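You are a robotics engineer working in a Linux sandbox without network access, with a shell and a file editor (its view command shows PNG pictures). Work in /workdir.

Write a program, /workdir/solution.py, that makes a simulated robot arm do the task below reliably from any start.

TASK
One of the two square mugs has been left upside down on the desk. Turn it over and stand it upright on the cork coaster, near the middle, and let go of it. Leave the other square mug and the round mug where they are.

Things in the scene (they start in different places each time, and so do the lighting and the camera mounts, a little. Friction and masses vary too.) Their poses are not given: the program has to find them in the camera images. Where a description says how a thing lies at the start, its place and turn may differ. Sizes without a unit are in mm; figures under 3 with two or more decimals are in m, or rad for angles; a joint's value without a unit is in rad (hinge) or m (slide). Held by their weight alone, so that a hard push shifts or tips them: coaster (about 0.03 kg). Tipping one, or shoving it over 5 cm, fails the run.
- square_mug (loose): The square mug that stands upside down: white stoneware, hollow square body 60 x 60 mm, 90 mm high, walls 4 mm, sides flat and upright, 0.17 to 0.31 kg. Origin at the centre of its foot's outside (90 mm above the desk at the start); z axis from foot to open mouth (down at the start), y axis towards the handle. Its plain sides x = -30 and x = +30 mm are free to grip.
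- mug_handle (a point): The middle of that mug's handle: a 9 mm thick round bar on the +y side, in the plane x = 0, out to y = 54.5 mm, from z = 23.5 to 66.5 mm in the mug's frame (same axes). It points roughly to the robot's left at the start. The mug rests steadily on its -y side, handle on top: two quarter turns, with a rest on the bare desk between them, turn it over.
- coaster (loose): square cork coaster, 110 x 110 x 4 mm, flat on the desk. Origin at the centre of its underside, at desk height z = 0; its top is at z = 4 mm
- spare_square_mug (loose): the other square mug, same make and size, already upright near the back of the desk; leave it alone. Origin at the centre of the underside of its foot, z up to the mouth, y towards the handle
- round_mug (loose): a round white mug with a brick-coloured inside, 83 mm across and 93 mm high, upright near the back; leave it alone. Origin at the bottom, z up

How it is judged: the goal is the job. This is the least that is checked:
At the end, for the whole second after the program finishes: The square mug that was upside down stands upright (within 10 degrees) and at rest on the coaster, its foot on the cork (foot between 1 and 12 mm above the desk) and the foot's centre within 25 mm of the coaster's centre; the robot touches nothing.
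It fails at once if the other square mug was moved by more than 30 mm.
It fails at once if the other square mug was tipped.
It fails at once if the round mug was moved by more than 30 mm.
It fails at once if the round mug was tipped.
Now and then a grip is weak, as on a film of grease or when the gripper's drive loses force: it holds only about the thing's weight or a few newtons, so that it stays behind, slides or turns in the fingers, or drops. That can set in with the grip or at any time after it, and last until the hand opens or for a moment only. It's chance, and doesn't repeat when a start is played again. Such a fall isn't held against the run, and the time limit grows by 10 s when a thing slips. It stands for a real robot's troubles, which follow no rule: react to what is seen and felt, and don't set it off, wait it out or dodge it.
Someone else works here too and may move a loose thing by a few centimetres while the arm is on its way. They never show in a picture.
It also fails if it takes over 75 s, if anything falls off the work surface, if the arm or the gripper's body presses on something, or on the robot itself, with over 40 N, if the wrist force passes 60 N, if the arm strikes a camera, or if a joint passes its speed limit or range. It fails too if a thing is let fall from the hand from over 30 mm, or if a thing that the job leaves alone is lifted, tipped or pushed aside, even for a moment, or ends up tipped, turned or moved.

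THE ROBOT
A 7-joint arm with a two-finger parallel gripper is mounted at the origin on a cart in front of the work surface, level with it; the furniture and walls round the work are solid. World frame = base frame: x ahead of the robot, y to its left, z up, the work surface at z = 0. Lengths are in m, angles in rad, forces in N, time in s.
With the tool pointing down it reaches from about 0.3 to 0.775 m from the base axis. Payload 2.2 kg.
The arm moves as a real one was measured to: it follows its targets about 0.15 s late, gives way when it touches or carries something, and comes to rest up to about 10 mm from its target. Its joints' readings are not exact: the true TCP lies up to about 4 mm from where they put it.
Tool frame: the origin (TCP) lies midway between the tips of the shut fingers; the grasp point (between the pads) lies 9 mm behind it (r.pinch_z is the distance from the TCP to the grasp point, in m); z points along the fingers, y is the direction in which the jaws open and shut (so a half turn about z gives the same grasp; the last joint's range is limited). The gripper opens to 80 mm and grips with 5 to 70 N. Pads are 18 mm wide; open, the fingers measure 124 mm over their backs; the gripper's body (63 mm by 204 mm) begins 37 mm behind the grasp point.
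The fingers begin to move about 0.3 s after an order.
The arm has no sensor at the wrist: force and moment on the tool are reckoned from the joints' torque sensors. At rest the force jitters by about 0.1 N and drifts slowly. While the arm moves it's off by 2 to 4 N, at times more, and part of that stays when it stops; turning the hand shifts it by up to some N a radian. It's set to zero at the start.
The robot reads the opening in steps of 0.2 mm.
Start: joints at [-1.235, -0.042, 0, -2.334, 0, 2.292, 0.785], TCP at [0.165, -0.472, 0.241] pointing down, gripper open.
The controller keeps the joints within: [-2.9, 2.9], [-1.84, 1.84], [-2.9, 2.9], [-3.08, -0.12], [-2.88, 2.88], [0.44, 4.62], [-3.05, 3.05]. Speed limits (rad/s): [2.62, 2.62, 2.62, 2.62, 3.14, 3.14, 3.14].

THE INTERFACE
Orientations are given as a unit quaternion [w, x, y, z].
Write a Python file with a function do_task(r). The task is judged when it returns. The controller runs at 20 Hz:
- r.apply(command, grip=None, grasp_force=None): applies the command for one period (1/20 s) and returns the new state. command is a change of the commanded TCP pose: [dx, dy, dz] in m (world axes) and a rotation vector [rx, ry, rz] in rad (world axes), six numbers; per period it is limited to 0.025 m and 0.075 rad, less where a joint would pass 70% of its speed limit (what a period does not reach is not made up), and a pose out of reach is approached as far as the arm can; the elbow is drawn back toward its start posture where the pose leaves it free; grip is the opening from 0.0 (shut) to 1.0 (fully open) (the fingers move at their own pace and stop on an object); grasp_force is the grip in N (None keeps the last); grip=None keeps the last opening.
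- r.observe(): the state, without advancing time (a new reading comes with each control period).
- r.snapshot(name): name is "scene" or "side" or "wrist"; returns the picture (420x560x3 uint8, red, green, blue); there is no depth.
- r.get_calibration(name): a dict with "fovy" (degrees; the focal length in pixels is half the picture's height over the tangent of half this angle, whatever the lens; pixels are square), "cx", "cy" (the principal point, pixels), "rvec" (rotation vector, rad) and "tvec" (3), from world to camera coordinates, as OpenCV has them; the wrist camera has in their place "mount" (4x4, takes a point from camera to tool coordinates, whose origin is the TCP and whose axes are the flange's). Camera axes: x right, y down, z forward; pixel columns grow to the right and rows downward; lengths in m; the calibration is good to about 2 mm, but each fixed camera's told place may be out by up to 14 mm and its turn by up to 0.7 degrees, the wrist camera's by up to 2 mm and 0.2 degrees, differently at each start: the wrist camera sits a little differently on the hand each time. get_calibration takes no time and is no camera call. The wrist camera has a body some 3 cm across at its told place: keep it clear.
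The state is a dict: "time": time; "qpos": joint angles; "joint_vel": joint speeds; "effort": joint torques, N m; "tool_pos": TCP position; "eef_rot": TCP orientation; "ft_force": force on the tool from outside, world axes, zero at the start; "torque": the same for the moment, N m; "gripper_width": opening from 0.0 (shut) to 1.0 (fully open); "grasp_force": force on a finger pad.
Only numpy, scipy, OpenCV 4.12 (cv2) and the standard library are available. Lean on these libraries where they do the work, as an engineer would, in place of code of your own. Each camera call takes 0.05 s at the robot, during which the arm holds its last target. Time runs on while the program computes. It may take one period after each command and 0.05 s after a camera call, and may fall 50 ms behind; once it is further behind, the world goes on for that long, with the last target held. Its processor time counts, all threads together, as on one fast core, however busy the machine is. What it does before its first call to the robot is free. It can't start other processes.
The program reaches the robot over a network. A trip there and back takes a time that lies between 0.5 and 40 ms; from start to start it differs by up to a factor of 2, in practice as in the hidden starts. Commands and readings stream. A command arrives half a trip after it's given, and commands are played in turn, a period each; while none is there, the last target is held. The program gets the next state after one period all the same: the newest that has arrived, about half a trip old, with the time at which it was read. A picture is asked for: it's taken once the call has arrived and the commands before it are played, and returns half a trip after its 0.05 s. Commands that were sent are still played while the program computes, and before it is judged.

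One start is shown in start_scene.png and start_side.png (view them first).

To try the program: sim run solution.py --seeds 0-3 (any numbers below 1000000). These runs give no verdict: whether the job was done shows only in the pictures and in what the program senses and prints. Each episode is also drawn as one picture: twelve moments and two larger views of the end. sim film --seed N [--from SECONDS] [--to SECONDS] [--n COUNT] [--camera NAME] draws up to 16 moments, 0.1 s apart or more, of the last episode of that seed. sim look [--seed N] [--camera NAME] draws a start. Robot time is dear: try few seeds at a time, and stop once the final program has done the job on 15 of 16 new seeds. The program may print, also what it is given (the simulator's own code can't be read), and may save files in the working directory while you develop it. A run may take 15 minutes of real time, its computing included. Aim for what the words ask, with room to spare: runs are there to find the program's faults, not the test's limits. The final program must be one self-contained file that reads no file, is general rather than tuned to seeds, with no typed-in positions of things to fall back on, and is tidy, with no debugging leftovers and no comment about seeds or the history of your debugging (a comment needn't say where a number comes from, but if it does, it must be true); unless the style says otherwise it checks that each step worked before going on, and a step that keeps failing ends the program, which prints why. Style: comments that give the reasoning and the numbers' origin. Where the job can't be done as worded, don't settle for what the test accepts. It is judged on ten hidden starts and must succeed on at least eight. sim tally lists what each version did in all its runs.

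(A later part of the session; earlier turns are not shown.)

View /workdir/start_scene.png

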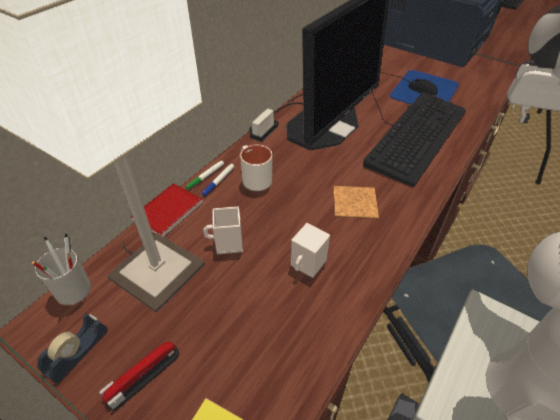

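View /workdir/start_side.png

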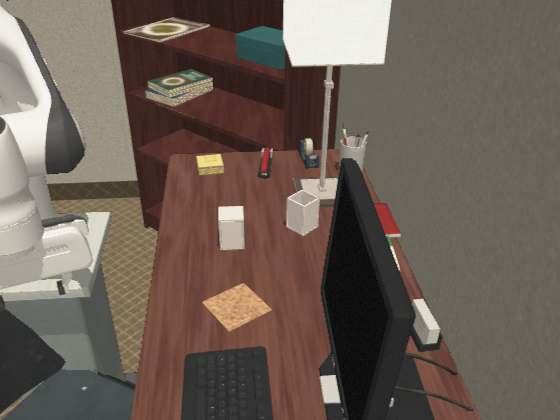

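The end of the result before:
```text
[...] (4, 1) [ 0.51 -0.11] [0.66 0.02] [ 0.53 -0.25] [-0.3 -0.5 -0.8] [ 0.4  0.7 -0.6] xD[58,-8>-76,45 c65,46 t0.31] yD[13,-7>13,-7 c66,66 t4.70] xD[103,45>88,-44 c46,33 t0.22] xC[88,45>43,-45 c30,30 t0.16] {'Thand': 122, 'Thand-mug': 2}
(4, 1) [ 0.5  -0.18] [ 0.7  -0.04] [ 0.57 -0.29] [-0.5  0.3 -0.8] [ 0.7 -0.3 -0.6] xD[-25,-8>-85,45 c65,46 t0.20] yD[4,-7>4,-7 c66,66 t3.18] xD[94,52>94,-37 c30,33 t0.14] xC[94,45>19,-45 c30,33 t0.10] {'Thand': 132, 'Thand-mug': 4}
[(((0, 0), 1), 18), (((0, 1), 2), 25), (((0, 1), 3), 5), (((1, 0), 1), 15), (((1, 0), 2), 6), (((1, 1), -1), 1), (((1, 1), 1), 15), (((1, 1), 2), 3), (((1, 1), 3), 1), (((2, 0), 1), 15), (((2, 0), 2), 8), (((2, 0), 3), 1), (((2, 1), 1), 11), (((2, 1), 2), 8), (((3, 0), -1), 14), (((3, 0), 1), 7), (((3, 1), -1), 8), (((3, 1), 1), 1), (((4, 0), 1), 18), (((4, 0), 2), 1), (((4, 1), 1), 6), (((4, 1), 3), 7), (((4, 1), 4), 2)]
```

```bash
cd /workdir && wc -l solution.py && sed -n 1,520p solution.py
```

```bash
cd /workdir && sed -n 521,1200p solution.py
```

```text
1316 solution.py
"""Turn the upside-down square mug over and stand it on the cork coaster.

The hand cannot get under the mug, so the half turn is made as two quarter
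turns: grip the plain sides with the hand leaning one way, set the mug down with
it leaning the other way.  The mug rests handle-up on the desk in between.

The program is one loop: see how the mug lies, plan the grasp and the set-down
that bring it nearest to the goal, carry that out while watching it in the wrist
camera, and look again.  A mug that has slipped, dropped or been moved is thus
just another start for the loop.

Poses are 4x4 matrices, often stacked; units are m, rad, N and s.  The mug's
frame has the task's axes, but its origin is in the middle of the body.
"""
from collections import deque, namedtuple
from itertools import product

import cv2
import numpy as np
from numpy.linalg import inv, norm
from scipy.ndimage import maximum_filter1d
from scipy.optimize import least_squares
from scipy.spatial.transform import Rotation

X, Y, Z = np.eye(3)
deg = np.radians


class GiveUp(Exception):
    """The job cannot go on; the message says why."""


class Retry(Exception):
    """Something has been lost from sight; look for it and plan again."""


class Missed(Exception):
    """A grasp was broken off; the mug has been measured anew."""


class Slipped(Exception):
    """The mug is no longer where it was gripped."""


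# ------------------------------------------------------------------ geometry

def pose(rot=np.eye(3), pos=np.zeros(3)):
    rot, pos = np.asarray(rot), np.asarray(pos)
    out = np.zeros(np.broadcast_shapes(rot.shape[:-2], pos.shape[:-1]) + (4, 4))
    out[..., :3, :3], out[..., :3, 3], out[..., 3, 3] = rot, pos, 1
    return out


def turn(axis, angle):
    return Rotation.from_rotvec(np.multiply.outer(angle, axis)).as_matrix()


def rotvec(rot):
    return cv2.Rodrigues(np.ascontiguousarray(rot))[0].ravel()


def transform(poses, points):
    return points @ np.swapaxes(poses[..., :3, :3], -1, -2) + poses[..., None, :3, 3]


def difference(a, b):
    """The shift and the rotation vector, in world axes, that take b to a."""
    return np.r_[a[:3, 3] - b[:3, 3], rotvec(a[:3, :3] @ b[:3, :3].T)]


def displaced(start, change):
    return pose(cv2.Rodrigues(change[3:])[0] @ start[:3, :3], start[:3, 3] + change[:3])


def near(a, b, distance, angle):
    change = difference(a, b)
    return norm(change[:3]) < distance and norm(change[3:]) < angle


def raised(poses, height):
    return pose(pos=height * Z) @ poses


def levelled(rot, axis):
    """rot, turned the shortest way so that its own `axis` points up."""
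    return Rotation.align_vectors(Z, rot @ axis)[0].as_matrix() @ rot


def grid(*axes):
    return np.array(list(product(*axes)), float)


def square(centre, reach, step):
    """Desk positions on a grid round a point."""
    offsets = step * np.arange(-round(reach / step), round(reach / step) + 1)
    return grid(centre[0] + offsets, centre[1] + offsets)


def best_of(costs, count):
    order = np.argsort(costs)[:count]
    return order[np.isfinite(costs[order])]


def ramp(value, zero, one):
    return np.clip((value - zero) / (one - zero), 0, 1)


# ---------------------------------------------------------- shapes of things

class Shape:
    """An upright prism, with an optional bent bar, as points along its edges."""

    def __init__(self, colour, outline, height, per_edge, rim=True, bar=None):
        self.colour = colour
        self.half = np.r_[np.abs(outline).max(0), height / 2]
        top = np.c_[outline, np.full(len(outline), height / 2)]
        bottom = top * [1, 1, -1]
        walls = np.cross(np.roll(top, -1, 0) - top, Z)
        walls /= norm(walls, axis=1, keepdims=True)
        self.hull = np.r_[top, bottom]
        self.core = 0.5 * self.hull if rim else np.array([[0, 0, -height / 2]])

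        # An edge: its ends, the normals of its two faces, its radius and, for
        # the bar, which of its two sides it stands for.
        edges = []
        for i, wall in enumerate(walls):
            edges.append((bottom[i], top[i], wall, walls[i - 1], 0, 0))
            edges.append((bottom[i - 1], bottom[i], walls[i - 1], -Z, 0, 0))
            if rim:
                edges.append((top[i - 1], top[i], walls[i - 1], Z, 0, 0))
        counts = [per_edge] * len(edges)
        if bar is not None:
            line, radius = bar
            for (a, b), side in product(zip(line, line[1:]), (-1, 1)):
                edges.append((a, b, X, X, radius, side))
                counts.append(1)
            self.hull = np.vstack([self.hull] + [line + radius * d for d in (X, -X, Y, Z, -Z)])
        samples = [(a + (b - a) * (k + 0.5) / n, (b - a) / n, *rest)
                   for (a, b, *rest), n in zip(edges, counts) for k in range(n)]
        (self.point, self.along, self.face_a, self.face_b,
         self.radius, self.side) = (np.array(column, np.float32) for column in zip(*samples))

    def depth(self, rot):
        """How far the lowest point lies under the origin."""
        return -(rot[..., 2, :] @ self.hull.T).min(-1)

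    def resting(self, rot, xy, floor=0.0):
        poses = pose(rot, np.insert(xy, 2, 0, axis=-1))
        poses[..., 2, 3] = floor + self.depth(rot)
        return poses

    def silhouette(self, eyes):
        """For each eye (own frame): outline points, outward normals, their
        distances, and the angle each covers (0 if it is not on the outline)."""
        eyes = eyes.astype(np.float32)[:, None]
        ray = self.point - eyes
        distance = norm(ray, axis=-1)
        normal = np.cross(self.along, ray)
        size = norm(normal, axis=-1) + 1e-12
        outward = np.sign((normal * (self.face_a + self.face_b)).sum(-1))
        bar = self.side != 0
        normal *= (np.where(bar, self.side, outward) / size)[..., None]
        point = self.point + self.radius[:, None] * normal
        shown = (ray * self.face_a).sum(-1) * (ray * self.face_b).sum(-1) < 0
        # The bar has an outline only where the line of sight misses the body.
        sight = point[:, bar] + 0.002 * normal[:, bar] - eyes + 1e-9
        first, second = (-self.half - eyes) / sight, (self.half - eyes) / sight
        shown[:, bar] = np.minimum(first, second).max(-1) > np.maximum(first, second).min(-1)
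        return point, normal, distance, shown * size / distance ** 2


# Sizes are the task's; the handle's bends were read from wrist pictures.  The
# round mug's top is left out, as it is not white.
CORNERS = np.array([[1, 1], [-1, 1], [-1, -1], [1, -1]])
HANDLE = np.array([[0, 30, -17], [0, 44, -17], [0, 50, -9],
                   [0, 50, 9], [0, 44, 17], [0, 30, 17]]) / 1000
CORK_TOP = 0.004
MUG = Shape("white", 0.030 * CORNERS, 0.090, 6, bar=(HANDLE, 0.0045))
BODY = Shape("white", 0.030 * CORNERS, 0.090, 6)
COASTER = Shape("cork", 0.055 * CORNERS, CORK_TOP, 10)
ROUND_MUG = Shape("white", 0.0415 * turn(Z, deg(np.arange(0, 360, 30)))[:, :2, 0], 0.093, 2,
                  rim=False)

# Mouth and foot exchanged: the mug's outline looks just the same.
END_FOR_END = pose(turn(Y, np.pi))
# The mug axes that can point up when it lies flat on a face.
FLAT = (Z, Y, -Z, X, -X)
# All ways to lie, but for END_FOR_END; in the last two it leans on its handle.
LIES = [levelled(np.eye(3), up) for up in (Z, Y, X, (0.6, -0.8, 0), (0, -0.8, 0.6))]


def all_yaws(rot, step=10):
    return turn(Z, deg(np.arange(0, 360, step))) @ rot


def foot(mug):
    return mug[:3, 3] - MUG.half[2] * mug[:3, 2]


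# -------------------------------------------------------------------- vision

# Factors that bring the cameras' colours, compared on the desk, close together.
SATURATION = {"wrist": 1.0, "scene": 1.05, "side": 1.4}


class View:
    """A picture, its camera, and for each colour a map of (is, is not) that
    colour.  Where both are 0, as outside the picture, nothing is known."""

    def __init__(self, picture, lens, camera, error):
        self.camera, self.error = camera, error
        self.focal = picture.shape[0] / 2 / np.tan(deg(lens["fovy"]) / 2)
        self.centre = np.array([lens["cx"], lens["cy"]], np.float32)
        smooth = cv2.GaussianBlur(picture.astype(np.float32), (3, 3), 0.6)
        red, self.light, blue = cv2.split(cv2.log(smooth + 3))
        # Log colour ratios hardly change in shadow.  Measured (redness, ochre):
        # mugs (0 to 0.1, 0 to 0.15), desk (0.55, 0), cork (0.1 to 0.35, 0.22 to 0.45).
        redness = lens["saturation"] * (red - self.light)
        ochre = lens["saturation"] * (self.light - blue) - 0.5 * redness
        grey = ramp(redness, 0.33, 0.19) * ramp(ochre, 0.23, 0.17)
        cork = ramp(ochre, 0.15, 0.21)
        desk = ramp(ochre, 0.19, 0.09) * ramp(redness, 0.2, 0.3)
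        # What is dark and grey, like the monitor, may be hiding a mug.
        coloured = (1 - grey) * ramp(smooth[..., 0], 18, 26)
        self.maps = {"white": cv2.merge([grey * ramp(smooth[..., 1], 40, 60), coloured]),
                     "cork": cv2.merge([cork, desk])}

    def pixels(self, poses, points):
        seen = transform((inv(self.camera) @ poses).astype(np.float32), points.astype(np.float32))
        return np.float32(self.focal) * seen[..., :2] / np.maximum(seen[..., 2:], 1e-3) + self.centre

    def sample(self, image, poses, points):
        return cv2.remap(image, self.pixels(poses, points), None, cv2.INTER_LINEAR)

    def eye(self, poses):
        """The camera's place in the frame of each pose."""
        return np.einsum("...ji,...j->...i", poses[..., :3, :3],
                         self.camera[:3, 3] - poses[..., :3, 3])

    def blank(self, frame, points):
        hull = cv2.convexHull(self.pixels(frame, points).astype(np.int32))
        for image in self.maps.values():
            cv2.fillConvexPoly(image, hull, (0, 0))


class Match(namedtuple("Match", "pose hit miss seen")):
    """Pixels of a pose's outline: on an edge, off the thing, and in view."""

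    @property
    def score(self):
        return self.hit - 2 * self.miss

    @property
    def good(self):
        # Edges against a white background are no hits, so half must do.
        return self.hit > max(0.45 * self.seen, 40) and self.miss < 0.12 * self.seen

    @property
    def refuted(self):
        return self.miss > 0.15 * self.seen


def compare(shape, views, poses, slack):
    """Check the colours `slack` inside and outside the outline of each pose."""
    hit = miss = seen = 0
    for view in views:
        point, normal, distance, angle = shape.silhouette(view.eye(poses))
        step = (slack + view.error + distance / view.focal)[..., None] * normal
        # The bar is thin: its inside is looked for no deeper than its middle.
        deep = np.where(shape.side[:, None] != 0, shape.radius[:, None] * normal, step)
        inside = view.sample(view.maps[shape.colour], poses, point - deep)
        outside = view.sample(view.maps[shape.colour], poses, point + step)
        length = angle * view.focal
        hit = hit + (length * inside[..., 0] * outside[..., 1]).sum(1)
        miss = miss + (length * inside[..., 1]).sum(1)
        seen = seen + (length * inside.sum(-1) * (outside.sum(-1) > 0.5)).sum(1)
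    return Match(poses, hit, miss, seen)


def check(shape, views, where):
    return Match(*(column[0] for column in compare(shape, views, where[None], 0.001)))


# What is known of a pose before a fit: the frame in which it is stated and the
# standard deviations of the shift along and the turn about that frame's axes.
# Even the desk's height and tilt get some play, for the joints' reading errors.
Prior = namedtuple("Prior", "axes spread")
ON_DESK = Prior(np.eye(3), np.r_[0.03, 0.03, 0.002, deg([1, 1, 30])])
ON_PLANE = Prior(np.eye(3), np.r_[0.03, 0.03, 0.0002, deg([0.1, 0.1, 30])])
UNMOVED = Prior(np.eye(3), np.r_[0.003, 0.003, 0.002, deg([0.5, 0.5, 2])])
HOVERING = Prior(np.eye(3), np.r_[0.008, 0.008, 0.003, deg([0.5, 0.5, 1])])
ASKEW = Prior(np.eye(3), np.r_[0.03, 0.03, 0.003, deg([3, 3, 30])])  # half on the coaster


def between_fingers(tool):
    """The pads leave the mug only to slide along them and to turn between them."""
    return Prior(tool[:3, :3], np.r_[0.02, 0.002, 0.02, deg([0.7, 20, 0.7])])


def edge_offsets(shape, view, where, band):
    """Look across the outline, `band` to either side, for the colour's edge.
    For each point found: how the pose moves it, its offset, and its noise."""
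    outline = shape.silhouette(view.eye(where[None]))
    point, normal, distance = (column[0, outline[3][0] > 0] for column in outline[:3])
    pixel = distance / view.focal
    pitch, ticks = np.maximum(band / 8, 0.6 * pixel), np.arange(-11, 12)
    line = point[:, None] + (pitch[:, None] * ticks)[..., None] * normal[:, None]
    profile = cv2.blur(view.sample(view.maps[shape.colour], where, line), (3, 1))
    edge, ticks = profile[:, :-4, 0] * profile[:, 4:, 1], ticks[2:-2]
    peak = ticks[(edge - 0.01 * np.abs(ticks)).argmax(1)]
    weight = edge ** 2 * (np.abs(ticks - peak[:, None]) <= 2) + 1e-9
    point, normal = point @ where[:3, :3].T, normal @ where[:3, :3].T
    return np.c_[normal, np.cross(point, normal), pitch * (weight @ ticks) / weight.sum(1),
                 0.0003 + pixel + 2 * view.error][edge.max(1) > 0.5]


def refine(shape, views, start, prior):
    """Pull the outline onto the nearest colour edges, in ever narrower bands."""
    change, current = np.zeros(6), start
    axes = np.kron(np.eye(2), prior.axes)
    stiffness = axes @ np.diag(prior.spread ** -2) @ axes.T
    for band in (0.010, 0.005, 0.002):
        for _ in range(4):
            found = np.concatenate([edge_offsets(shape, view, current, band) for view in views])
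            rows, offsets, noises = found[:, :6], found[:, 6], found[:, 7]
            step = np.zeros(6)
            for _ in range(4):  # reweighted least squares with a Cauchy loss
                misfit = (offsets - rows @ step) / (noises + band / 5)
                weighted = rows.T / (noises ** 2 * (1 + misfit ** 2))
                step = np.linalg.solve(weighted @ rows + stiffness,
                                       weighted @ offsets - stiffness @ change)
            change += step
            current = displaced(start, change)
            if norm(step[:3]) + 0.05 * norm(step[3:]) < band / 5:
                break
    return check(shape, views, current)


def search(shape, views, poses, prior, keep):
    """Refine the most promising of many poses; the matches, best first.

    The first view must show the thing; the others add their evidence."""
    poses = poses.reshape(-1, 4, 4)
    if not len(poses):
        return []
    batches = np.array_split(poses, len(poses) // 20000 + 1)  # for remap's size limit
    core = np.concatenate([views[0].sample(views[0].maps[shape.colour], batch, shape.core)
                           for batch in batches]).mean(1)
    poses = poses[best_of(2 * core[:, 1] - core[:, 0], 2500)]
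    score = compare(shape, views[:1], poses, 0.005).score
    best = best_of(-score, 300)
    poses, score = poses[best], score[best] + compare(shape, views, poses[best], 0.002).score
    matches = []
    while len(poses) and len(matches) < keep:
        start = poses[score.argmax()]
        matches.append(refine(shape, views, start, prior))
        # The trace of the relative rotation is 2.8 at 26 degrees.
        other = ((norm(poses[:, :3, 3] - start[:3, 3], axis=1) > 0.016)
                 | ((poses[:, :3, :3] * start[:3, :3]).sum((1, 2)) < 2.8))
        poses, score = poses[other], score[other]
    return sorted(matches, key=lambda match: -match.score)


def find(shape, views, rots, places, prior, keep=4, handle=np.zeros(3)):
    """The best good pose of a thing that rests at one of the places, or None.

    `handle` is where its y axis is expected to point; it only breaks ties."""
    centres = np.insert(places, 2, shape.half[2] + shape.core[:, 2].mean(), axis=1)
    colour = views[0].sample(views[0].maps[shape.colour], np.eye(4), centres[None])[0]
    poses = shape.resting(rots[:, None], places[colour[:, 1] < 0.5])
    matches = [match for match in search(shape, views, poses, prior, keep) if match.good]
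    if not matches:
        return None
    return max(matches, key=lambda match: match.score + 6 * match.pose[:3, 1] @ handle).pose


def pushed(last):
    """The turns and places of a thing that may have been pushed a few centimetres."""
    level = levelled(last[:3, :3], max(FLAT, key=lambda axis: last[2, :3] @ axis))
    rot = level if np.sum(level * last[:3, :3]) > 2.9 else last[:3, :3]  # unless it leans
    return turn(Z, deg(np.arange(-40, 41, 10))) @ rot, square(last[:2, 3], 0.064, 0.008)


def track(shape, views, last):
    """Match a flat-lying thing that the arm may largely hide.  A few edges fit
    many places, so a new place must be clearly better than the last one."""
    rots, places = pushed(last)
    best = refine(shape, views, shape.resting(rots[len(rots) // 2], last[:2, 3]), UNMOVED)
    if best.hit > 0.8 * best.seen:
        return best
    views = sorted(views, key=lambda view: -view.sample(
        view.maps[shape.colour], last[None], shape.core)[..., 0].sum())
    for match in search(shape, views, shape.resting(rots[:, None], places), ON_DESK, keep=2):
        if match.good and match.score > best.score + max(0.25 * match.hit, 30):
            best = match
    return best


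def aligned(view, things):
    """The pose from which a fixed camera sees the things where the wrist camera
    puts them, or None if it sees none of them."""
    points, pixels = [], []
    for shape, where in things:
        seen = find(shape, [view], where[None, :3, :3], square(where[:2, 3], 0.04, 0.005),
                    ON_PLANE, keep=1)
        if seen is not None:
            points.append(transform(where, shape.hull))
            pixels.append(view.pixels(seen, shape.hull))
    if not points:
        return None
    points, pixels = np.concatenate(points), np.concatenate(pixels)
    told = np.r_[[0.014] * 3, deg([0.7] * 3)]  # how far the calibration may be out

    def misfit(change):
        seen = transform(inv(displaced(view.camera, change * told)), points)
        return np.r_[(view.focal * seen[:, :2] / seen[:, 2:] + view.centre - pixels).ravel(), change]
    return displaced(view.camera, least_squares(misfit, np.zeros(6)).x * told)


def mouth_evidence(view, mug):
    """Above 0 if the end in view agrees with the pose, below 0 if the mug is
    the other way round, 0 if no end is in view.

    The foot is plain; at the mouth the 4 mm rim differs in brightness from the
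    inside.  Two sides must show that, since a shadow's edge could mimic one."""
    eye = view.eye(mug)
    end = np.sign(eye[2])
    if abs(eye[2]) - MUG.half[2] < 0.3 * norm(eye):
        return 0.0
    sides = turn(Z, deg([0, 90, 180, 270]))
    bands = [grid([across], np.linspace(-0.02, 0.02, 15), [end * MUG.half[2]]) @ sides
             for across in (0.0275, 0.0225)]
    rim, inside = (view.sample(view.light, mug, band) for band in bands)
    if np.mean(rim == 0) > 0.25:  # outside the picture
        return 0.0
    contrast = np.sort(np.median(np.abs(rim - inside), axis=1))[-2]
    return end * (contrast - 0.04)


# ----------------------------------------------------------------- arm model

# Modified Denavit-Hartenberg rows (a, d, alpha) of this Franka-type arm; with
# the flange offset they reproduce the reported tool pose.
LINKS = [(0, 0.333, 0), (0, 0, -90), (0, 0.316, 90), (0.0825, 0, 90),
         (-0.0825, 0.384, -90), (0, 0, 90), (0.088, 0, 90)]
LINK_FRAMES = np.array([pose(turn(X, deg(alpha)), a * X) @ pose(pos=d * Z)
                        for a, d, alpha in LINKS])
FLANGE = pose(turn(Z, -np.pi / 4), 0.2192 * Z)
POSTURE = np.array([-1.235, -0.042, 0, -2.334, 0, 2.292, 0.785])
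JOINT_SPEED = np.array([2.62] * 4 + [3.14] * 3)
# The controller's ranges less a margin, a wide one for joint 6, which folds the
# wrist camera towards the forearm.
JOINT_LOW = np.array([-2.7, -1.65, -2.7, -2.98, -2.7, 1.1, -2.85])
JOINT_HIGH = np.array([2.7, 1.65, 2.7, -0.4, 2.7, 4.4, 2.85])
# Balls (joint frame, centre, radius) that wrap the elbow, forearm and wrist.
ARM_BALLS = [(3, (0, 0, 0), 0.11), (4, (0, 0, -0.24), 0.075), (4, (0, 0.07, -0.12), 0.06),
             (4, (0, 0.07, 0), 0.065), (5, (0, 0, 0), 0.06)]

PINCH = 0.009       # from the TCP back to the grasp point
PALM = 0.037        # from the grasp point back to the gripper's body
OPENING = 0.080
DOWN = turn(X, np.pi)
# The corners of a shut finger, a little oversize: tip, knuckle and root.
FINGER = np.r_[grid([-0.011, 0.011], [-0.002, 0.014], [0.002]),
               grid([-0.013, 0.013], [-0.002, 0.026], [-0.025, -0.05])]


def hand_balls():
    """Points on the open hand and their radii, in the tool frame."""
    body = grid(np.linspace(-0.0315, 0.0315, 5), np.linspace(-0.102, 0.102, 13),
                np.linspace(-PINCH - PALM, -0.112, 4))
    skin = ((np.abs(body[:, 0]) > 0.03) | (np.abs(body[:, 1]) > 0.1) | (body[:, 2] > -0.05))
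    fingers = grid([-0.01, 0.01], [-0.062, -0.04, 0.04, 0.062], [0, -0.015, -0.03])
    bulges = [(0, 0, -0.14, 0.05), (0, 0, -0.19, 0.05), (0, 0, -0.25, 0.055),
              (0.055, 0, -0.14, 0.035)]
    return np.r_[np.insert(np.r_[body[skin], fingers], 3, 0, axis=1), bulges]


def joint_frames(q):
    frames = np.tile(np.eye(4), (7, 1, 1))
    frames[:, 0, 0] = frames[:, 1, 1] = np.cos(q)
    frames[:, 1, 0], frames[:, 0, 1] = np.sin(q), -np.sin(q)
    frames = LINK_FRAMES @ frames
    for i in range(1, 7):
        frames[i] = frames[i - 1] @ frames[i]
    return frames


def joint_path(q, poses):
    """The joints the controller will pass through, or None if out of reach.

    Like the controller it draws joints 2 to 6 towards the start posture, at a
    rate fitted to logged moves."""
    path = []
    for target in poses:
        for pull in (0.1, 0.0):
            frames = joint_frames(q)
            tool = frames[6] @ FLANGE
            axes = frames[:, :3, 2]
            jacobian = np.c_[np.cross(axes, tool[:3, 3] - frames[:, :3, 3]), axes].T
            drift = pull * (POSTURE - q) * [0, 1, 1, 1, 1, 1, 0]
            error = difference(target, tool)
            q = q + drift + jacobian.T @ np.linalg.solve(
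                jacobian @ jacobian.T + 1e-5 * np.eye(6), error - jacobian @ drift)
        if norm(error) > 0.05:
            return None
        path.append(q)
    return np.array(path)


def hand_angles(tool):
    """Yaw, lean about the jaws' axis, and roll.  The yaw is cut where joint 7
    cannot go, so that blending two yaws never winds it the wrong way."""
    rot = tool[..., :3, :3] @ DOWN
    yaw = (np.arctan2(rot[..., 1, 0], rot[..., 0, 0]) + deg(135)) % (2 * np.pi) - deg(135)
    return np.stack([yaw, -np.arcsin(np.clip(rot[..., 2, 0], -1, 1)),
                     np.arctan2(rot[..., 2, 1], rot[..., 2, 2])], axis=-1)


def hand_path(a, b, arch=0.0):
```

```text
    """A function from progress (0 to 1) to tool poses, arching up on the way."""
    first, last = hand_angles(a), hand_angles(b)

    def path(u):
        u = u[:, None]
        rot = Rotation.from_euler("ZYX", first + u * (last - first)).as_matrix() @ DOWN
        return pose(rot, (1 - u) * a[:3, 3] + u * b[:3, 3] + arch * np.sin(np.pi * u) * Z)
    return path


def waypoints(path):
    """Poses along a path, about 3 cm or 0.1 rad apart at most."""
    a, b = path(np.array([0.0, 1.0]))
    size = max(norm(a[:3, 3] - b[:3, 3]) / 0.02, norm(hand_angles(a) - hand_angles(b)) / 0.1)
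    return path(np.linspace(0, 1, 7 + int(size)))


def mug_path(a, b, grip):
    """Tool poses that take the mug from a to b with its lowest point at an even
    height, so that it never has far to fall.  grip is the tool in its frame."""
    hand = hand_path(a @ grip, b @ grip)

    def path(u):
        rot = hand(u)[:, :3, :3] @ grip[:3, :3].T
        ends = [end[:3, 3] - MUG.depth(end[:3, :3]) * Z for end in (a, b)]
        return pose(rot, np.outer(1 - u, ends[0]) + np.outer(u, ends[1])
                    + np.outer(MUG.depth(rot), Z)) @ grip
    return path


# ------------------------------------------------------------------ planning

# A box, or a cylinder if it has a radius in place of a width.
Block = namedtuple("Block", "pose half radius")


def block(x, y, z):
    spans = np.array([x, y, z])
    return Block(pose(pos=spans.mean(1)), np.ptp(spans, axis=1) / 2, 0.0)


def mug_blocks(mug):
    return [Block(mug, MUG.half, 0.0),
            Block(mug @ pose(pos=0.042 * Y), np.array([0.005, 0.013, 0.022]), 0.0)]


def grown(blocks, extra):
    return [Block(where, half + extra, radius) for where, half, radius in blocks]


def distance_to(blocks, points):
    nearest = np.inf
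    for where, half, radius in blocks:
        over = np.abs((points - where[:3, 3]) @ where[:3, :3]) - half
        outside = np.maximum(over, 0)
        across = np.maximum(np.hypot(outside[..., 0], outside[..., 1]) - radius, 0)
        nearest = np.minimum(nearest, np.hypot(across, outside[..., 2]))
    return nearest


# The bounds of the free space: the desk's furnishings, measured in the fixed
# cameras' pictures, with 1 to 3 cm added.
FURNITURE = [
    block((0.25, 0.9), (-1.0, 0.5), (-0.1, 0.0)),     # desk
    block((0.34, 0.52), (0.28, 0.5), (0.0, 0.045)),   # stationery at the left,
    block((0.50, 0.9), (0.25, 0.5), (0.0, 0.07)),     # wherever it lies
    block((0.35, 0.56), (-1.0, -0.37), (0.0, 0.04)),  # keyboard
    block((0.62, 0.9), (-1.0, -0.29), (0.0, 0.40)),   # monitor
    block((0.65, 0.9), (0.10, 0.28), (0.0, 0.04)),    # lamp: foot,
    block((0.71, 0.78), (0.16, 0.22), (0.0, 0.42)),   # pole
    block((0.62, 0.9), (0.07, 0.31), (0.40, 0.70)),   # and shade
    block((0.80, 0.9), (-1.0, 0.5), (0.0, 1.0)),      # the back of the desk
]
# Where things are looked for, and where the mug may be rested: within easy
# reach and at least 12 cm from the desk's front edge.
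DESK = grid(np.arange(0.29, 0.83, 0.01), np.arange(-0.38, 0.33, 0.01))
REST_AREA = grid(np.arange(0.40, 0.53, 0.01), np.arange(-0.15, 0.07, 0.01))
# From the first of these the wrist camera overlooks the desk and the arm hides
# nothing from the fixed cameras; the others give a second and third opinion.
LOOKOUTS = pose(turn(Y, deg(-34)) @ DOWN, [(0.36, -0.06, 0.40), (0.38, 0.05, 0.37), (0.35, -0.17, 0.38)])

MAX_LEAN = deg(68)  # any flatter and the hand's body nears the desk
MARGIN = 0.010      # least clearance: 4 mm of TCP error and as much of sight
STAND_OFF = 0.065   # leaves the fingertips about 25 mm short of the mug
CARRY_GAP = 0.019   # under the carried mug: clears the cork, and is a short fall


def mug_grasps():
    """Tool poses in the mug's frame, one for each direction of approach.

    The pads go as near the middle as they can, so that the weight hardly twists
    the grip, with 8 mm left between the mug and the gripper's body; or with 18 mm
    left, to hold the body over a neighbour.  The mug's other pair of sides serves
    if it has fallen onto a plain one."""
    grasps = []
    for jaw, across, limit, gap in ((X, Y, 0.017, 0.008), (X, Y, 0.017, 0.018), (Y, X, 0.019, 0.008)):
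        spots = grid(np.linspace(-limit, limit, 19), np.linspace(-0.034, 0.034, 35)) @ [across, Z]
        for approach in turn(jaw, deg(np.arange(0, 360, 7.5))) @ Z:
            side = np.cross(jaw, approach)
            free = spots @ approach - PALM + gap <= (MUG.hull @ approach).min()
            if jaw is Y:  # a finger shares the face with the handle
                bar = np.linspace(HANDLE[0], HANDLE[-1], 9) - spots[:, None]
                free &= np.hypot(np.maximum(bar @ approach - PINCH, 0),
                                 np.maximum(np.abs(bar @ side) - 0.010, 0)).min(1) > 0.011
            if free.any():
                spot = spots[free][norm(spots[free], axis=1).argmin()]
                grasps += [pose(np.c_[s * side, s * jaw, approach], spot + PINCH * approach)
                           for s in (1, -1)]
    return np.array(grasps)


GRASPS = mug_grasps()


def next_grasp(up):
    """A typical grasp for the next quarter turn of a mug lying with `up` on top:
    over the edge between the top face and the one that is to come up."""
    then_up = Y if up @ Z < 0 else Z
    return GRASPS[(-GRASPS[:, :3, 2] @ (up + then_up) - 0.01 * GRASPS[:, :3, 0] @ up).argmax()]


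# stops: the resting poses the carried mug passes over, the last being its goal.
Plan = namedtuple("Plan", "grip stops on_coaster")


def backed_off(tool, distance=STAND_OFF):
    return tool @ pose(pos=-distance * Z)


def lean(tools):
    return np.arccos(np.clip(-tools[..., 2, 2], -1, 1))


class Planner:
    """Chooses grasps, set-downs and paths that keep clear of everything."""

    def __init__(self, wrist_camera, fixed_cameras):
        self.hand = np.r_[hand_balls(), [np.r_[wrist_camera[:3, 3], 0.025]]]
        self.fixed = FURNITURE + [Block(camera, np.full(3, 0.05), 0.0) for camera in fixed_cameras]
        self.others = []

    def avoid(self, spare, round_mug):
        # The round mug's handle is not looked for, so room is left all round.
        # These must not even be touched, so they are taken to be 5 mm bigger.
        self.others = grown(mug_blocks(spare) + [
            Block(round_mug, ROUND_MUG.half * Z, ROUND_MUG.half[0]),
            Block(round_mug, 0.033 * Z, 0.068)], 0.005)

    def clearance(self, tools, extra=()):
        blocks = [*FURNITURE, *self.others, *extra]
        points = transform(tools, self.hand[:, :3])
        return (distance_to(blocks, points) - self.hand[:, 3]).min(-1)

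    def follows(self, q, path, extra=(), grip=None):
        """The joints at the end of a path if it is safe throughout, else None."""
        tools = waypoints(path)
        room = self.clearance(tools, extra)
        if grip is not None:
            carried = transform(tools @ inv(grip), MUG.hull)
            room = np.minimum(room, distance_to(self.others, carried).min(-1))
        # In mid-path, at speed, the arm strays further than at the ends.  A path
        # may start nearer to something than was planned, if it gets no nearer.
        from_end = np.minimum(*(np.abs(tools - end).max((1, 2)) for end in tools[[0, -1]]))
        needed = min(MARGIN, room[0] - 0.001) + 0.008 * ramp(from_end, 0.1, 0.3)
        if (room < needed).any():
            return None
        joints = joint_path(q, tools)
        if joints is None or (joints < JOINT_LOW).any() or (joints > JOINT_HIGH).any():
            return None
        if np.abs(np.diff(joints, axis=0)).max() > 0.35:  # a straight wrist whips round
            return None
        frames = np.array([joint_frames(each) for each in joints[::2]])
        link, centre, radius = map(np.array, zip(*ARM_BALLS))
        balls = transform(frames[:, link], centre[:, None])[:, :, 0]
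        if (distance_to(self.fixed + self.others, balls) - radius).min() < MARGIN:
            return None
        return joints[-1]

    def transit(self, q, a, b, mug):
        """Safe paths for the empty hand, and the joints at their end: straight,
        arching over the mug, or by a point nearer the robot, under the lamp."""
        loose = [] if mug is None else grown(mug_blocks(mug), 0.004)
        routes = [[hand_path(a, b, arch)] for arch in (0.0, 0.05, 0.11)]
        for shift, arch in ((-0.11 * X + 0.02 * Z, 0.0), (-0.11 * X + 0.06 * Z, 0.06), (0.08 * Z, 0.08)):
            via = pose(pos=shift) @ b
            routes.append([hand_path(a, via, arch), hand_path(via, b)])
        for route in routes:
            end = q
            for path in route:
                end = None if end is None else self.follows(end, path, loose)
            if end is not None:
                return route, end
        return None, None

    def rest_spot(self, mug, coaster):
        """The nearest bare desk with room round it for the hand and for a fall."""
        points = np.insert(REST_AREA, 2, 0.05, axis=1)
        lack = (np.maximum(0.16 - distance_to(self.others + FURNITURE[1:], points), 0)
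                + np.maximum(0.17 - norm(REST_AREA - coaster[:2, 3], axis=1), 0))
        return REST_AREA[(5 * lack + norm(REST_AREA - mug[:2, 3], axis=1)).argmin()]

    def awkwardness(self, tools):
        """Cost of hand poses: steep leans, tight spots, leaning towards the robot
        (an awkward reach) or away from it (which straightens the wrist), and
        yaws that take joint 7 far from the middle of its range."""
        cost = np.full(len(tools), np.inf)
        usable = lean(tools) < MAX_LEAN
        tools = tools[usable]
        room = np.minimum(self.clearance(tools), self.clearance(backed_off(tools)))
        radial = tools[:, :2, 3] / norm(tools[:, :2, 3], axis=1, keepdims=True)
        outward = (tools[:, :2, 2] * radial).sum(1)
        twist = hand_angles(tools)[:, 0] - np.arctan2(radial[:, 1], radial[:, 0]) - POSTURE[6]
        cost[usable] = np.where(room < MARGIN, np.inf, lean(tools) ** 2
                                + 3 * ramp(room, 0.035, 0) ** 2 + np.abs(outward - 0.1)
                                + 4 * ramp(np.abs(twist), deg(90), deg(170)))
        return cost

    def plan(self, q, tool, mug, coaster):
        """Upright onto the coaster if one grasp can do it; else handle-up onto
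        the desk; else, if hemmed in, just out into the open."""
        rot, spot = mug[:3, :3], self.rest_spot(mug, coaster)
        takes = mug @ GRASPS
        # With the camera on the hand's lower side it sees the whole mug and its
        # end; a grip near the middle and across the plain sides is the surest.
        cost = (self.awkwardness(takes) + (takes[:, 2, 0] > 0.2)
                + 10 * norm(GRASPS[:, :3, 3], axis=1) + 0.5 * np.abs(GRASPS[:, 1, 1])
                + 0.2 * np.abs(hand_angles(takes)[:, 0] - hand_angles(tool)[0]))
        cost[np.abs(takes[:, 2, 1]) > 0.7] = np.inf  # no finger fits under the mug
        grips, takes, cost = (each[np.isfinite(cost)] for each in (GRASPS, takes, cost))
        present = max(FLAT, key=lambda axis: rot[2] @ axis)
        for up, on_coaster in ((Z, True), (Y, False), (present, False)):
            if rot[2] @ up < -0.7 or not len(grips):
                continue
            level = levelled(rot, up)
            place, floor = (coaster[:2, 3], CORK_TOP) if on_coaster else (spot, 0.0)
            goals = MUG.resting(all_yaws(level, 15), place, floor)
            puts = goals @ grips[:, None]
            swing = np.abs(hand_angles(puts)[..., 0] - hand_angles(takes)[:, None, 0])
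            total = np.where(swing < deg(150), cost[:, None] + 0.3 * swing, np.inf)
            total[np.isfinite(total)] += self.awkwardness(puts[np.isfinite(total)])
            if up is not Z:
                # Leave it lying so that the next grasp comes from the left and
                # a little from the front, where there is most room.
                following = goals @ next_grasp(up)
                total += (np.minimum(self.awkwardness(following), 5)
                          + 1.5 * np.abs(hand_angles(following)[:, 0] - deg(100)))
            # The turning is done over bare desk, where a fall cannot upset the coaster.
            before = [MUG.resting(level, spot)] if on_coaster and rot[2, 2] < 0.9 else []
            for i in best_of(total.min(1), 12):
                at_mug = self.reach(q, tool, mug, grips[i])
                for k in best_of(total[i], 0 if at_mug is None else 8):
                    plan = Plan(grips[i], before + [goals[k]], on_coaster)
                    if self.can_deliver(at_mug, mug, plan):
                        return plan
        raise GiveUp("no safe way to grip the mug and move it on")

    def reach(self, q, tool, mug, grip):
        """The joints with the hand round the mug, or None if it cannot get there."""
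        take = mug @ grip
        q = self.transit(q, tool, backed_off(take), mug)[1]
        return None if q is None else self.follows(q, hand_path(backed_off(take), take))

    def can_deliver(self, q, mug, plan):
        stops = [raised(stop, CARRY_GAP) for stop in [mug] + plan.stops]
        for a, b in zip(stops, stops[1:]):
            q = self.follows(q, mug_path(a, b, plan.grip), grip=plan.grip)
            if q is None:
                return False
        put = plan.stops[-1] @ plan.grip
        return self.follows(q, hand_path(put, backed_off(put))) is not None

    def nearest_rest(self, q, mug, grip):
        """The least turn that lays a held mug flat where it is, or None."""
        for up in sorted(FLAT, key=lambda axis: -mug[2, :3] @ axis)[:2]:
            goal = MUG.resting(levelled(mug[:3, :3], up), mug[:2, 3])
            if (lean(goal @ grip) < MAX_LEAN + deg(7)
                    and self.follows(q, mug_path(mug, goal, grip), grip=grip) is not None):
                return goal
        return None


# -------------------------------------------------------------------- motion

PERIOD = 0.05
LAG = 3         # periods by which the arm trails its target
RUN_UP = 0.45   # time taken to reach full speed
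# Peak speeds (m/s, rad/s), within the controller's 0.5 and 1.5.
TRAVEL, CARRY, CREEP = (0.38, 1.3), (0.20, 1.0), (0.10, 0.7)
# Pads of about 6 mm radius need some 10 N to hold the heaviest mug level by
# its corner; this is five times that.
GRIP_FORCE = 50.0


class Arm:
    """Streams smooth paths, and trims out the arm's sag and friction at rest."""

    def __init__(self, robot):
        self.robot, self.state = robot, robot.observe()
        self.target = self.sent = self.tool
        self.trim = np.zeros(6)
        self.pad_forces = deque([0.0], maxlen=3)

    @property
    def tool(self):
        rot = Rotation.from_quat(self.state["eef_rot"], scalar_first=True)
        return pose(rot.as_matrix(), self.state["tool_pos"])

    @property
    def joints(self):
        return self.state["qpos"]

    @property
    def width(self):
        return OPENING * self.state["gripper_width"]
< truncated lines 315-365 >
...lag, until it is still enough for a picture."""
        for count in range(20):
            before = self.tool
            self.step()
            if count >= 2 and near(self.tool, before, 0.0004, 0.002):
                return

    def settle(self, tolerance):
        """Rest on the target: the arm stops up to 10 mm off, so aim off by as much."""
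        self.rest()
        for allowed in (tolerance, tolerance + 0.0015):
            if near(self.target, self.tool, allowed, deg(2.5)):
                return
            error = difference(self.target, self.tool)
            for _ in range(3):
                self.trim += error / 3
                self.step()
            self.rest()

    def anchor(self):
        """Take the target to be where the arm is, without changing the command."""
        self.target, self.trim = self.tool, difference(self.sent, self.tool)

    def relax(self):
        """Drop the trim that was for a load or for friction, without moving."""
        play = np.r_[[0.010] * 3, deg([3] * 3)]
        offset = difference(self.sent, self.tool)
        self.trim = offset - np.clip(offset, -play, play)
        self.target = displaced(self.sent, -self.trim)

    def lower(self, height):
        """Go down at 3 cm/s until the load is borne, expected at this TCP height.

        The arm gives about 1 mm a newton, so stalling is a surer sign of contact
        than the force, which is off by 4 N in motion."""
        at_first, heights = self.state["ft_force"][2], []
        while self.holding and self.target[2, 3] > height - 0.022:
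            self.target = raised(self.target, -0.0015)
            # Friction changes sides on the way down; keep the line and the lean.
            self.trim += 0.13 * difference(self.target, self.tool) * [1, 1, 0, 1, 1, 1]
            self.step()
            heights.append(self.state["tool_pos"][2])
            push = self.state["ft_force"][2] - at_first
            stalled = len(heights) > 8 and heights[-4] - heights[-1] < 0.0015
            if push > 12 or heights[-1] < height - 0.007 or (stalled and heights[-1] < height + 0.012):
                break
        self.target = raised(self.target, 0.003)  # part of what is still on its way
        self.rest()

    def close(self):
        """Shut the fingers and wait until they have stopped, at most 2 s."""
        for count in range(40):
            before = self.width
            self.step(grip=0.0, grasp_force=GRIP_FORCE)
            if count > 7 and self.width < OPENING - 0.002 and abs(self.width - before) < 0.0003:
                return

    def open(self):
        for _ in range(50):
            self.step(grip=1.0)
            if self.width > OPENING - 0.002:
                return
        raise GiveUp("the gripper does not open")


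# ------------------------------------------------------------------- the job

CENTRED = 0.015     # of the task's 25 mm; it is measured to about 3 mm
MAX_ROUNDS = 10     # two when all goes well


class Job:
    def __init__(self, robot):
        self.robot, self.arm = robot, Arm(robot)
        self.lenses = {name: dict(robot.get_calibration(name), saturation=saturation)
                       for name, saturation in SATURATION.items()}
        self.cameras = {name: inv(pose(cv2.Rodrigues(lens["rvec"])[0], lens["tvec"]))
                        for name, lens in self.lenses.items() if name != "wrist"}
        self.planner = Planner(self.lenses["wrist"]["mount"], self.cameras.values())
        self.mug = self.coaster = self.spare = self.round_mug = None
        # The tool in the held mug's frame: as last measured, and as first gripped.
        self.grip = self.first_grip = None
        self.last_glance = 0.0

    def say(self, text):
        print(f"{self.arm.state['time']:5.1f} s  {text}")

    # Looking

    def wrist_view(self):
        picture, lens = self.robot.snapshot("wrist"), self.lenses["wrist"]
        self.arm.state = self.robot.observe()
        view = View(picture, lens, self.arm.tool @ lens["mount"], 0.0)
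        finger = FINGER + self.arm.width / 2 * Y
        for side in (1, -1):  # grey fingers would pass for mug
            view.blank(self.arm.tool, finger * [1, side, 1])
        return view

    def fixed_views(self):
        # About 2 mm of error is left once they are aligned.
        return [View(self.robot.snapshot(name), self.lenses[name], camera, 0.002)
                for name, camera in self.cameras.items()]

    def travel(self, goal, mug=None):
        route = self.planner.transit(self.arm.joints, self.arm.target, goal, mug)[0]
        if route is None:
            raise GiveUp("no safe path for the empty hand")
        if not all(self.arm.follow(path, TRAVEL) for path in route):
            raise GiveUp("the arm met something that it had not seen")

    def overview(self, lookout):
        self.travel(lookout)
        self.arm.rest()
        return [self.wrist_view(), *self.fixed_views()]

    def survey(self, lookout):
        """Find the coaster and the three mugs, and align the fixed cameras on them."""
        wrist, *fixed = self.overview(lookout)
        things, places = [], DESK
        for shape, name, yaws in ((COASTER, "the coaster", 9), (BODY, "a square mug", 9),
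                                  (BODY, "a second square mug", 9), (ROUND_MUG, "the round mug", 1)):
            where = find(shape, [wrist], all_yaws(np.eye(3))[:yaws], places, ON_DESK)
            if where is None:
                raise Retry(f"{name} is not to be seen")
            things.append((shape, where))
            places = places[norm(places - where[:2, 3], axis=1) > 0.06]
        coaster, *bodies, round_mug = (where for _, where in things)
        spare, mug = sorted(bodies, key=lambda body: -mouth_evidence(wrist, body))
        if mouth_evidence(wrist, spare) < mouth_evidence(wrist, mug) + 0.03:
            raise Retry("it is not plain which mug is upside down")

        views = [wrist]
        for name, view in zip(list(self.cameras), fixed):
            view.camera = self.cameras[name] = aligned(view, things[:3])
            if view.camera is None:
                del self.cameras[name]
            else:
                views.append(view)

        def with_handle(body, expected):
            poses = body @ pose(all_yaws(np.eye(3), 90))
            score = compare(MUG, views, poses, 0.001).score
            return poses[(score + 8 * poses[:, :3, 1] @ expected).argmax()]
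        # The task says that the handle points roughly to the left; that breaks ties.
        self.mug, self.coaster = with_handle(mug, Y) @ END_FOR_END, coaster
        self.spare, self.round_mug = with_handle(spare, np.zeros(3)), round_mug
        self.planner.avoid(self.spare, self.round_mug)

    def believe(self, mug, view):
        """Take over a fitted pose, the right way round: as its end shows if that
        is plain, else as is nearer to the last known pose."""
        evidence = mouth_evidence(view, mug)
        if abs(evidence) < 0.025:
            evidence = np.sum((mug - mug @ END_FOR_END)[:3, :3] * self.mug[:3, :3])
        self.mug = mug if evidence > 0 else mug @ END_FOR_END

    def find_mug_again(self, lookout):
        """Find the mug however it has come to lie: near its last place, or anywhere."""
        arm, last = self.arm, self.mug
        # Its place being unknown, first rise above the height of any mug.
        arm.move(raised(arm.target, max(0.14 - arm.target[2, 3], 0)), TRAVEL)
        views = self.overview(lookout)
        self.update_coaster(views)
        self.update_others(views)
        places = DESK
        for other in (self.spare, self.round_mug):
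            places = places[norm(places - other[:2, 3], axis=1) > 0.06]
        rots = np.concatenate([all_yaws(rot, 12) for rot in LIES])
        for reach in (0.15, np.inf):
            mug = find(MUG, views, rots, places[norm(places - last[:2, 3], axis=1) < reach],
                       ASKEW, keep=10, handle=last[:3, 1])
            if mug is not None:
                return self.believe(mug, views[0])
        raise Retry("the mug is not to be seen")

    def look_round(self):
        """Measure the resting mug from close by, and whatever else can be seen.
        True if that includes the coaster."""
        views = [self.wrist_view(), *self.fixed_views()]
        mug = find(MUG, views[:1], *pushed(self.mug), ON_DESK, keep=3)
        if mug is None:
            raise Retry("the mug is not where it should be")
        self.believe(mug, views[0])
        self.update_others(views)
        # Seen in the same picture as the mug, their offset is free of arm errors.
        return self.update_coaster(views[:1], 150) or self.update_coaster(views)

    def update_coaster(self, views, least_pixels=0):
        match = track(COASTER, views, self.coaster)
        found = match.good and match.hit > least_pixels
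        if found:
            self.coaster = match.pose
        return found

    def update_others(self, views):
        """Follow the other mugs, but only if they have plainly left their places."""
        others = [self.spare, self.round_mug]
        for i, shape in enumerate((MUG, ROUND_MUG)):
            if check(shape, views, others[i]).refuted:
                match = track(shape, views, others[i])
                apart = [norm(match.pose[:2, 3] - thing[:2, 3]) for thing in (self.mug, others[1 - i])]
                if match.good and match.hit > 150 and min(apart) > 0.06:
                    others[i] = match.pose
        self.spare, self.round_mug = others
        self.planner.avoid(*others)

    # Gripping

    def grasp(self, plan):
        """Approach and grip as planned, measuring the mug again at each stop."""
        arm, planned = self.arm, self.mug
        self.travel(backed_off(planned @ plan.grip), planned)
        arm.rest()
        self.look_round()
        take = self.mug @ plan.grip
        if not near(self.mug, planned, 0.012, deg(10)):
            raise Missed("the mug does not lie as planned for")
        if self.planner.clearance(take) < MARGIN / 2:
            raise Missed("there is less room than planned for")
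        # The fingers have only 10 mm to spare on either side, so line up first.
        if not near(arm.tool, backed_off(take), 0.0025, deg(2.5)):
            arm.anchor()
            arm.move(backed_off(take), CREEP, steady=take[:3, 1])
            arm.settle(0.003)
        if not arm.move(take, CREEP, force=12.0, steady=take[:3, 1]):
            self.break_off("the hand met something")
        arm.settle(0.003)
        match = refine(MUG, [self.wrist_view()], self.mug, ON_DESK)
        if not match.good:
            self.break_off("the mug is not seen between the fingers")
        if not near(match.pose @ plan.grip, arm.tool, 0.007, deg(7)):
            self.break_off("the fingers are not lined up")
        arm.close()
        if not arm.holding:
            self.let_go()
            raise Retry("the fingers did not close on the mug's sides")
        # Closing has centred the mug, so measure how it is really held.
        match = refine(MUG, [self.wrist_view()], match.pose, ON_DESK)
        self.mug = match.pose
        self.grip = self.first_grip = inv(self.mug) @ arm.tool

    def break_off(self, reason):
        self.withdraw()
        self.look_round()
        raise Missed(reason)

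    def glance(self):
        """Fit the mug near where it was last held; False if it is not there."""
        view, tool = self.wrist_view(), self.arm.tool
        self.last_glance = self.arm.state["time"]
        self.mug = tool @ inv(self.grip)
        match = refine(MUG, [view], self.mug, between_fingers(tool))
        if match.good:
            self.mug, self.grip = match.pose, inv(match.pose) @ tool
        # Against a pale background few edges show, which proves no slip.
        return not match.refuted and match.hit > 0.15 * match.seen

    def firm(self):
        """A firm grip may give a few degrees once, but does not creep on."""
        return near(inv(self.grip), inv(self.first_grip), 0.010, deg(11))

    def slip_alarm(self):
        """Watches the opening all the time, and the mug three times a second."""
        due = self.arm.state["time"] > self.last_glance + 0.35
        return not self.arm.holding or (due and not (self.glance() and self.firm()))

    def measure_grip(self):
        """Find the mug wherever it has slid or turned in the fingers."""
        views, tool = [self.wrist_view(), *self.fixed_views()], self.arm.tool
        pads = pose(pos=-PINCH * Z)
        slides = grid(np.arange(-0.042, 0.043, 0.006), [0], np.arange(-0.018, 0.043, 0.006))
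        slips = pose(turn(Y, deg(np.arange(-88, 89, 8)))[:, None], slides)
        mugs = (tool @ pads @ slips @ inv(self.grip @ pads)).reshape(-1, 4, 4)
        # From so near, one face looks much like another.  But the mug must still
        # be between the pads, and can be neither in the desk nor in the hand.
        corners = transform(inv(tool) @ mugs, MUG.hull)
        in_hand = (corners[..., 2] < -PINCH - PALM - 0.008) & (np.abs(corners[..., 0]) < 0.025)
        pinched = np.abs((inv(mugs) @ tool @ pads)[:, :3, 3]) < MUG.half + 0.009
        possible = (pinched.all(1) & ~in_hand.any(1)
                    & (mugs[:, 2, 3] - MUG.depth(mugs[:, :3, :3]) > -0.012))
        for match in search(MUG, views, mugs[possible], between_fingers(tool), keep=8):
            if check(MUG, views[:1], match.pose).good:
                self.mug, self.grip = match.pose, inv(match.pose) @ tool
                return True
        return False

    def check_grip(self):
        if not (self.arm.holding and (self.glance() or self.measure_grip()) and self.firm()):
            raise Slipped("the mug has slipped")

    def carry(self, goal, speed):
        """Take the mug to a pose; a slip or a bump on the way raises Slipped."""
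        for _ in range(3):
            path = mug_path(self.arm.target @ inv(self.grip), goal, self.grip)
            if self.planner.clearance(waypoints(path)).min() < MARGIN / 2:
                raise Slipped("there is no room to carry the mug on with this grip")
            arrived = self.arm.follow(path, speed, alarm=self.slip_alarm, steady=Z)
            self.arm.rest()
            self.check_grip()
            if arrived:
                return
        raise Slipped("the mug keeps being stopped on its way")

    # Setting down

    def deliver(self, plan):
        """Lift the gripped mug, turn it, and set it down at the plan's goal."""
        self.carry(raised(self.mug, CARRY_GAP), CREEP)
        # The load and friction hold the arm back by about 10 mm at first.
        self.arm.trim[2] += 0.7 * (self.arm.target[2, 3] - self.arm.tool[2, 3])
        for stop in plan.stops:
            self.carry(raised(stop, CARRY_GAP), CARRY)
        goal = plan.stops[-1]
        if plan.on_coaster:
            goal = pose(goal[:3, :3], np.r_[self.aim_at_coaster(), goal[2, 3]])
        # Make up for a new aim, or for a grip that has given a little.
```

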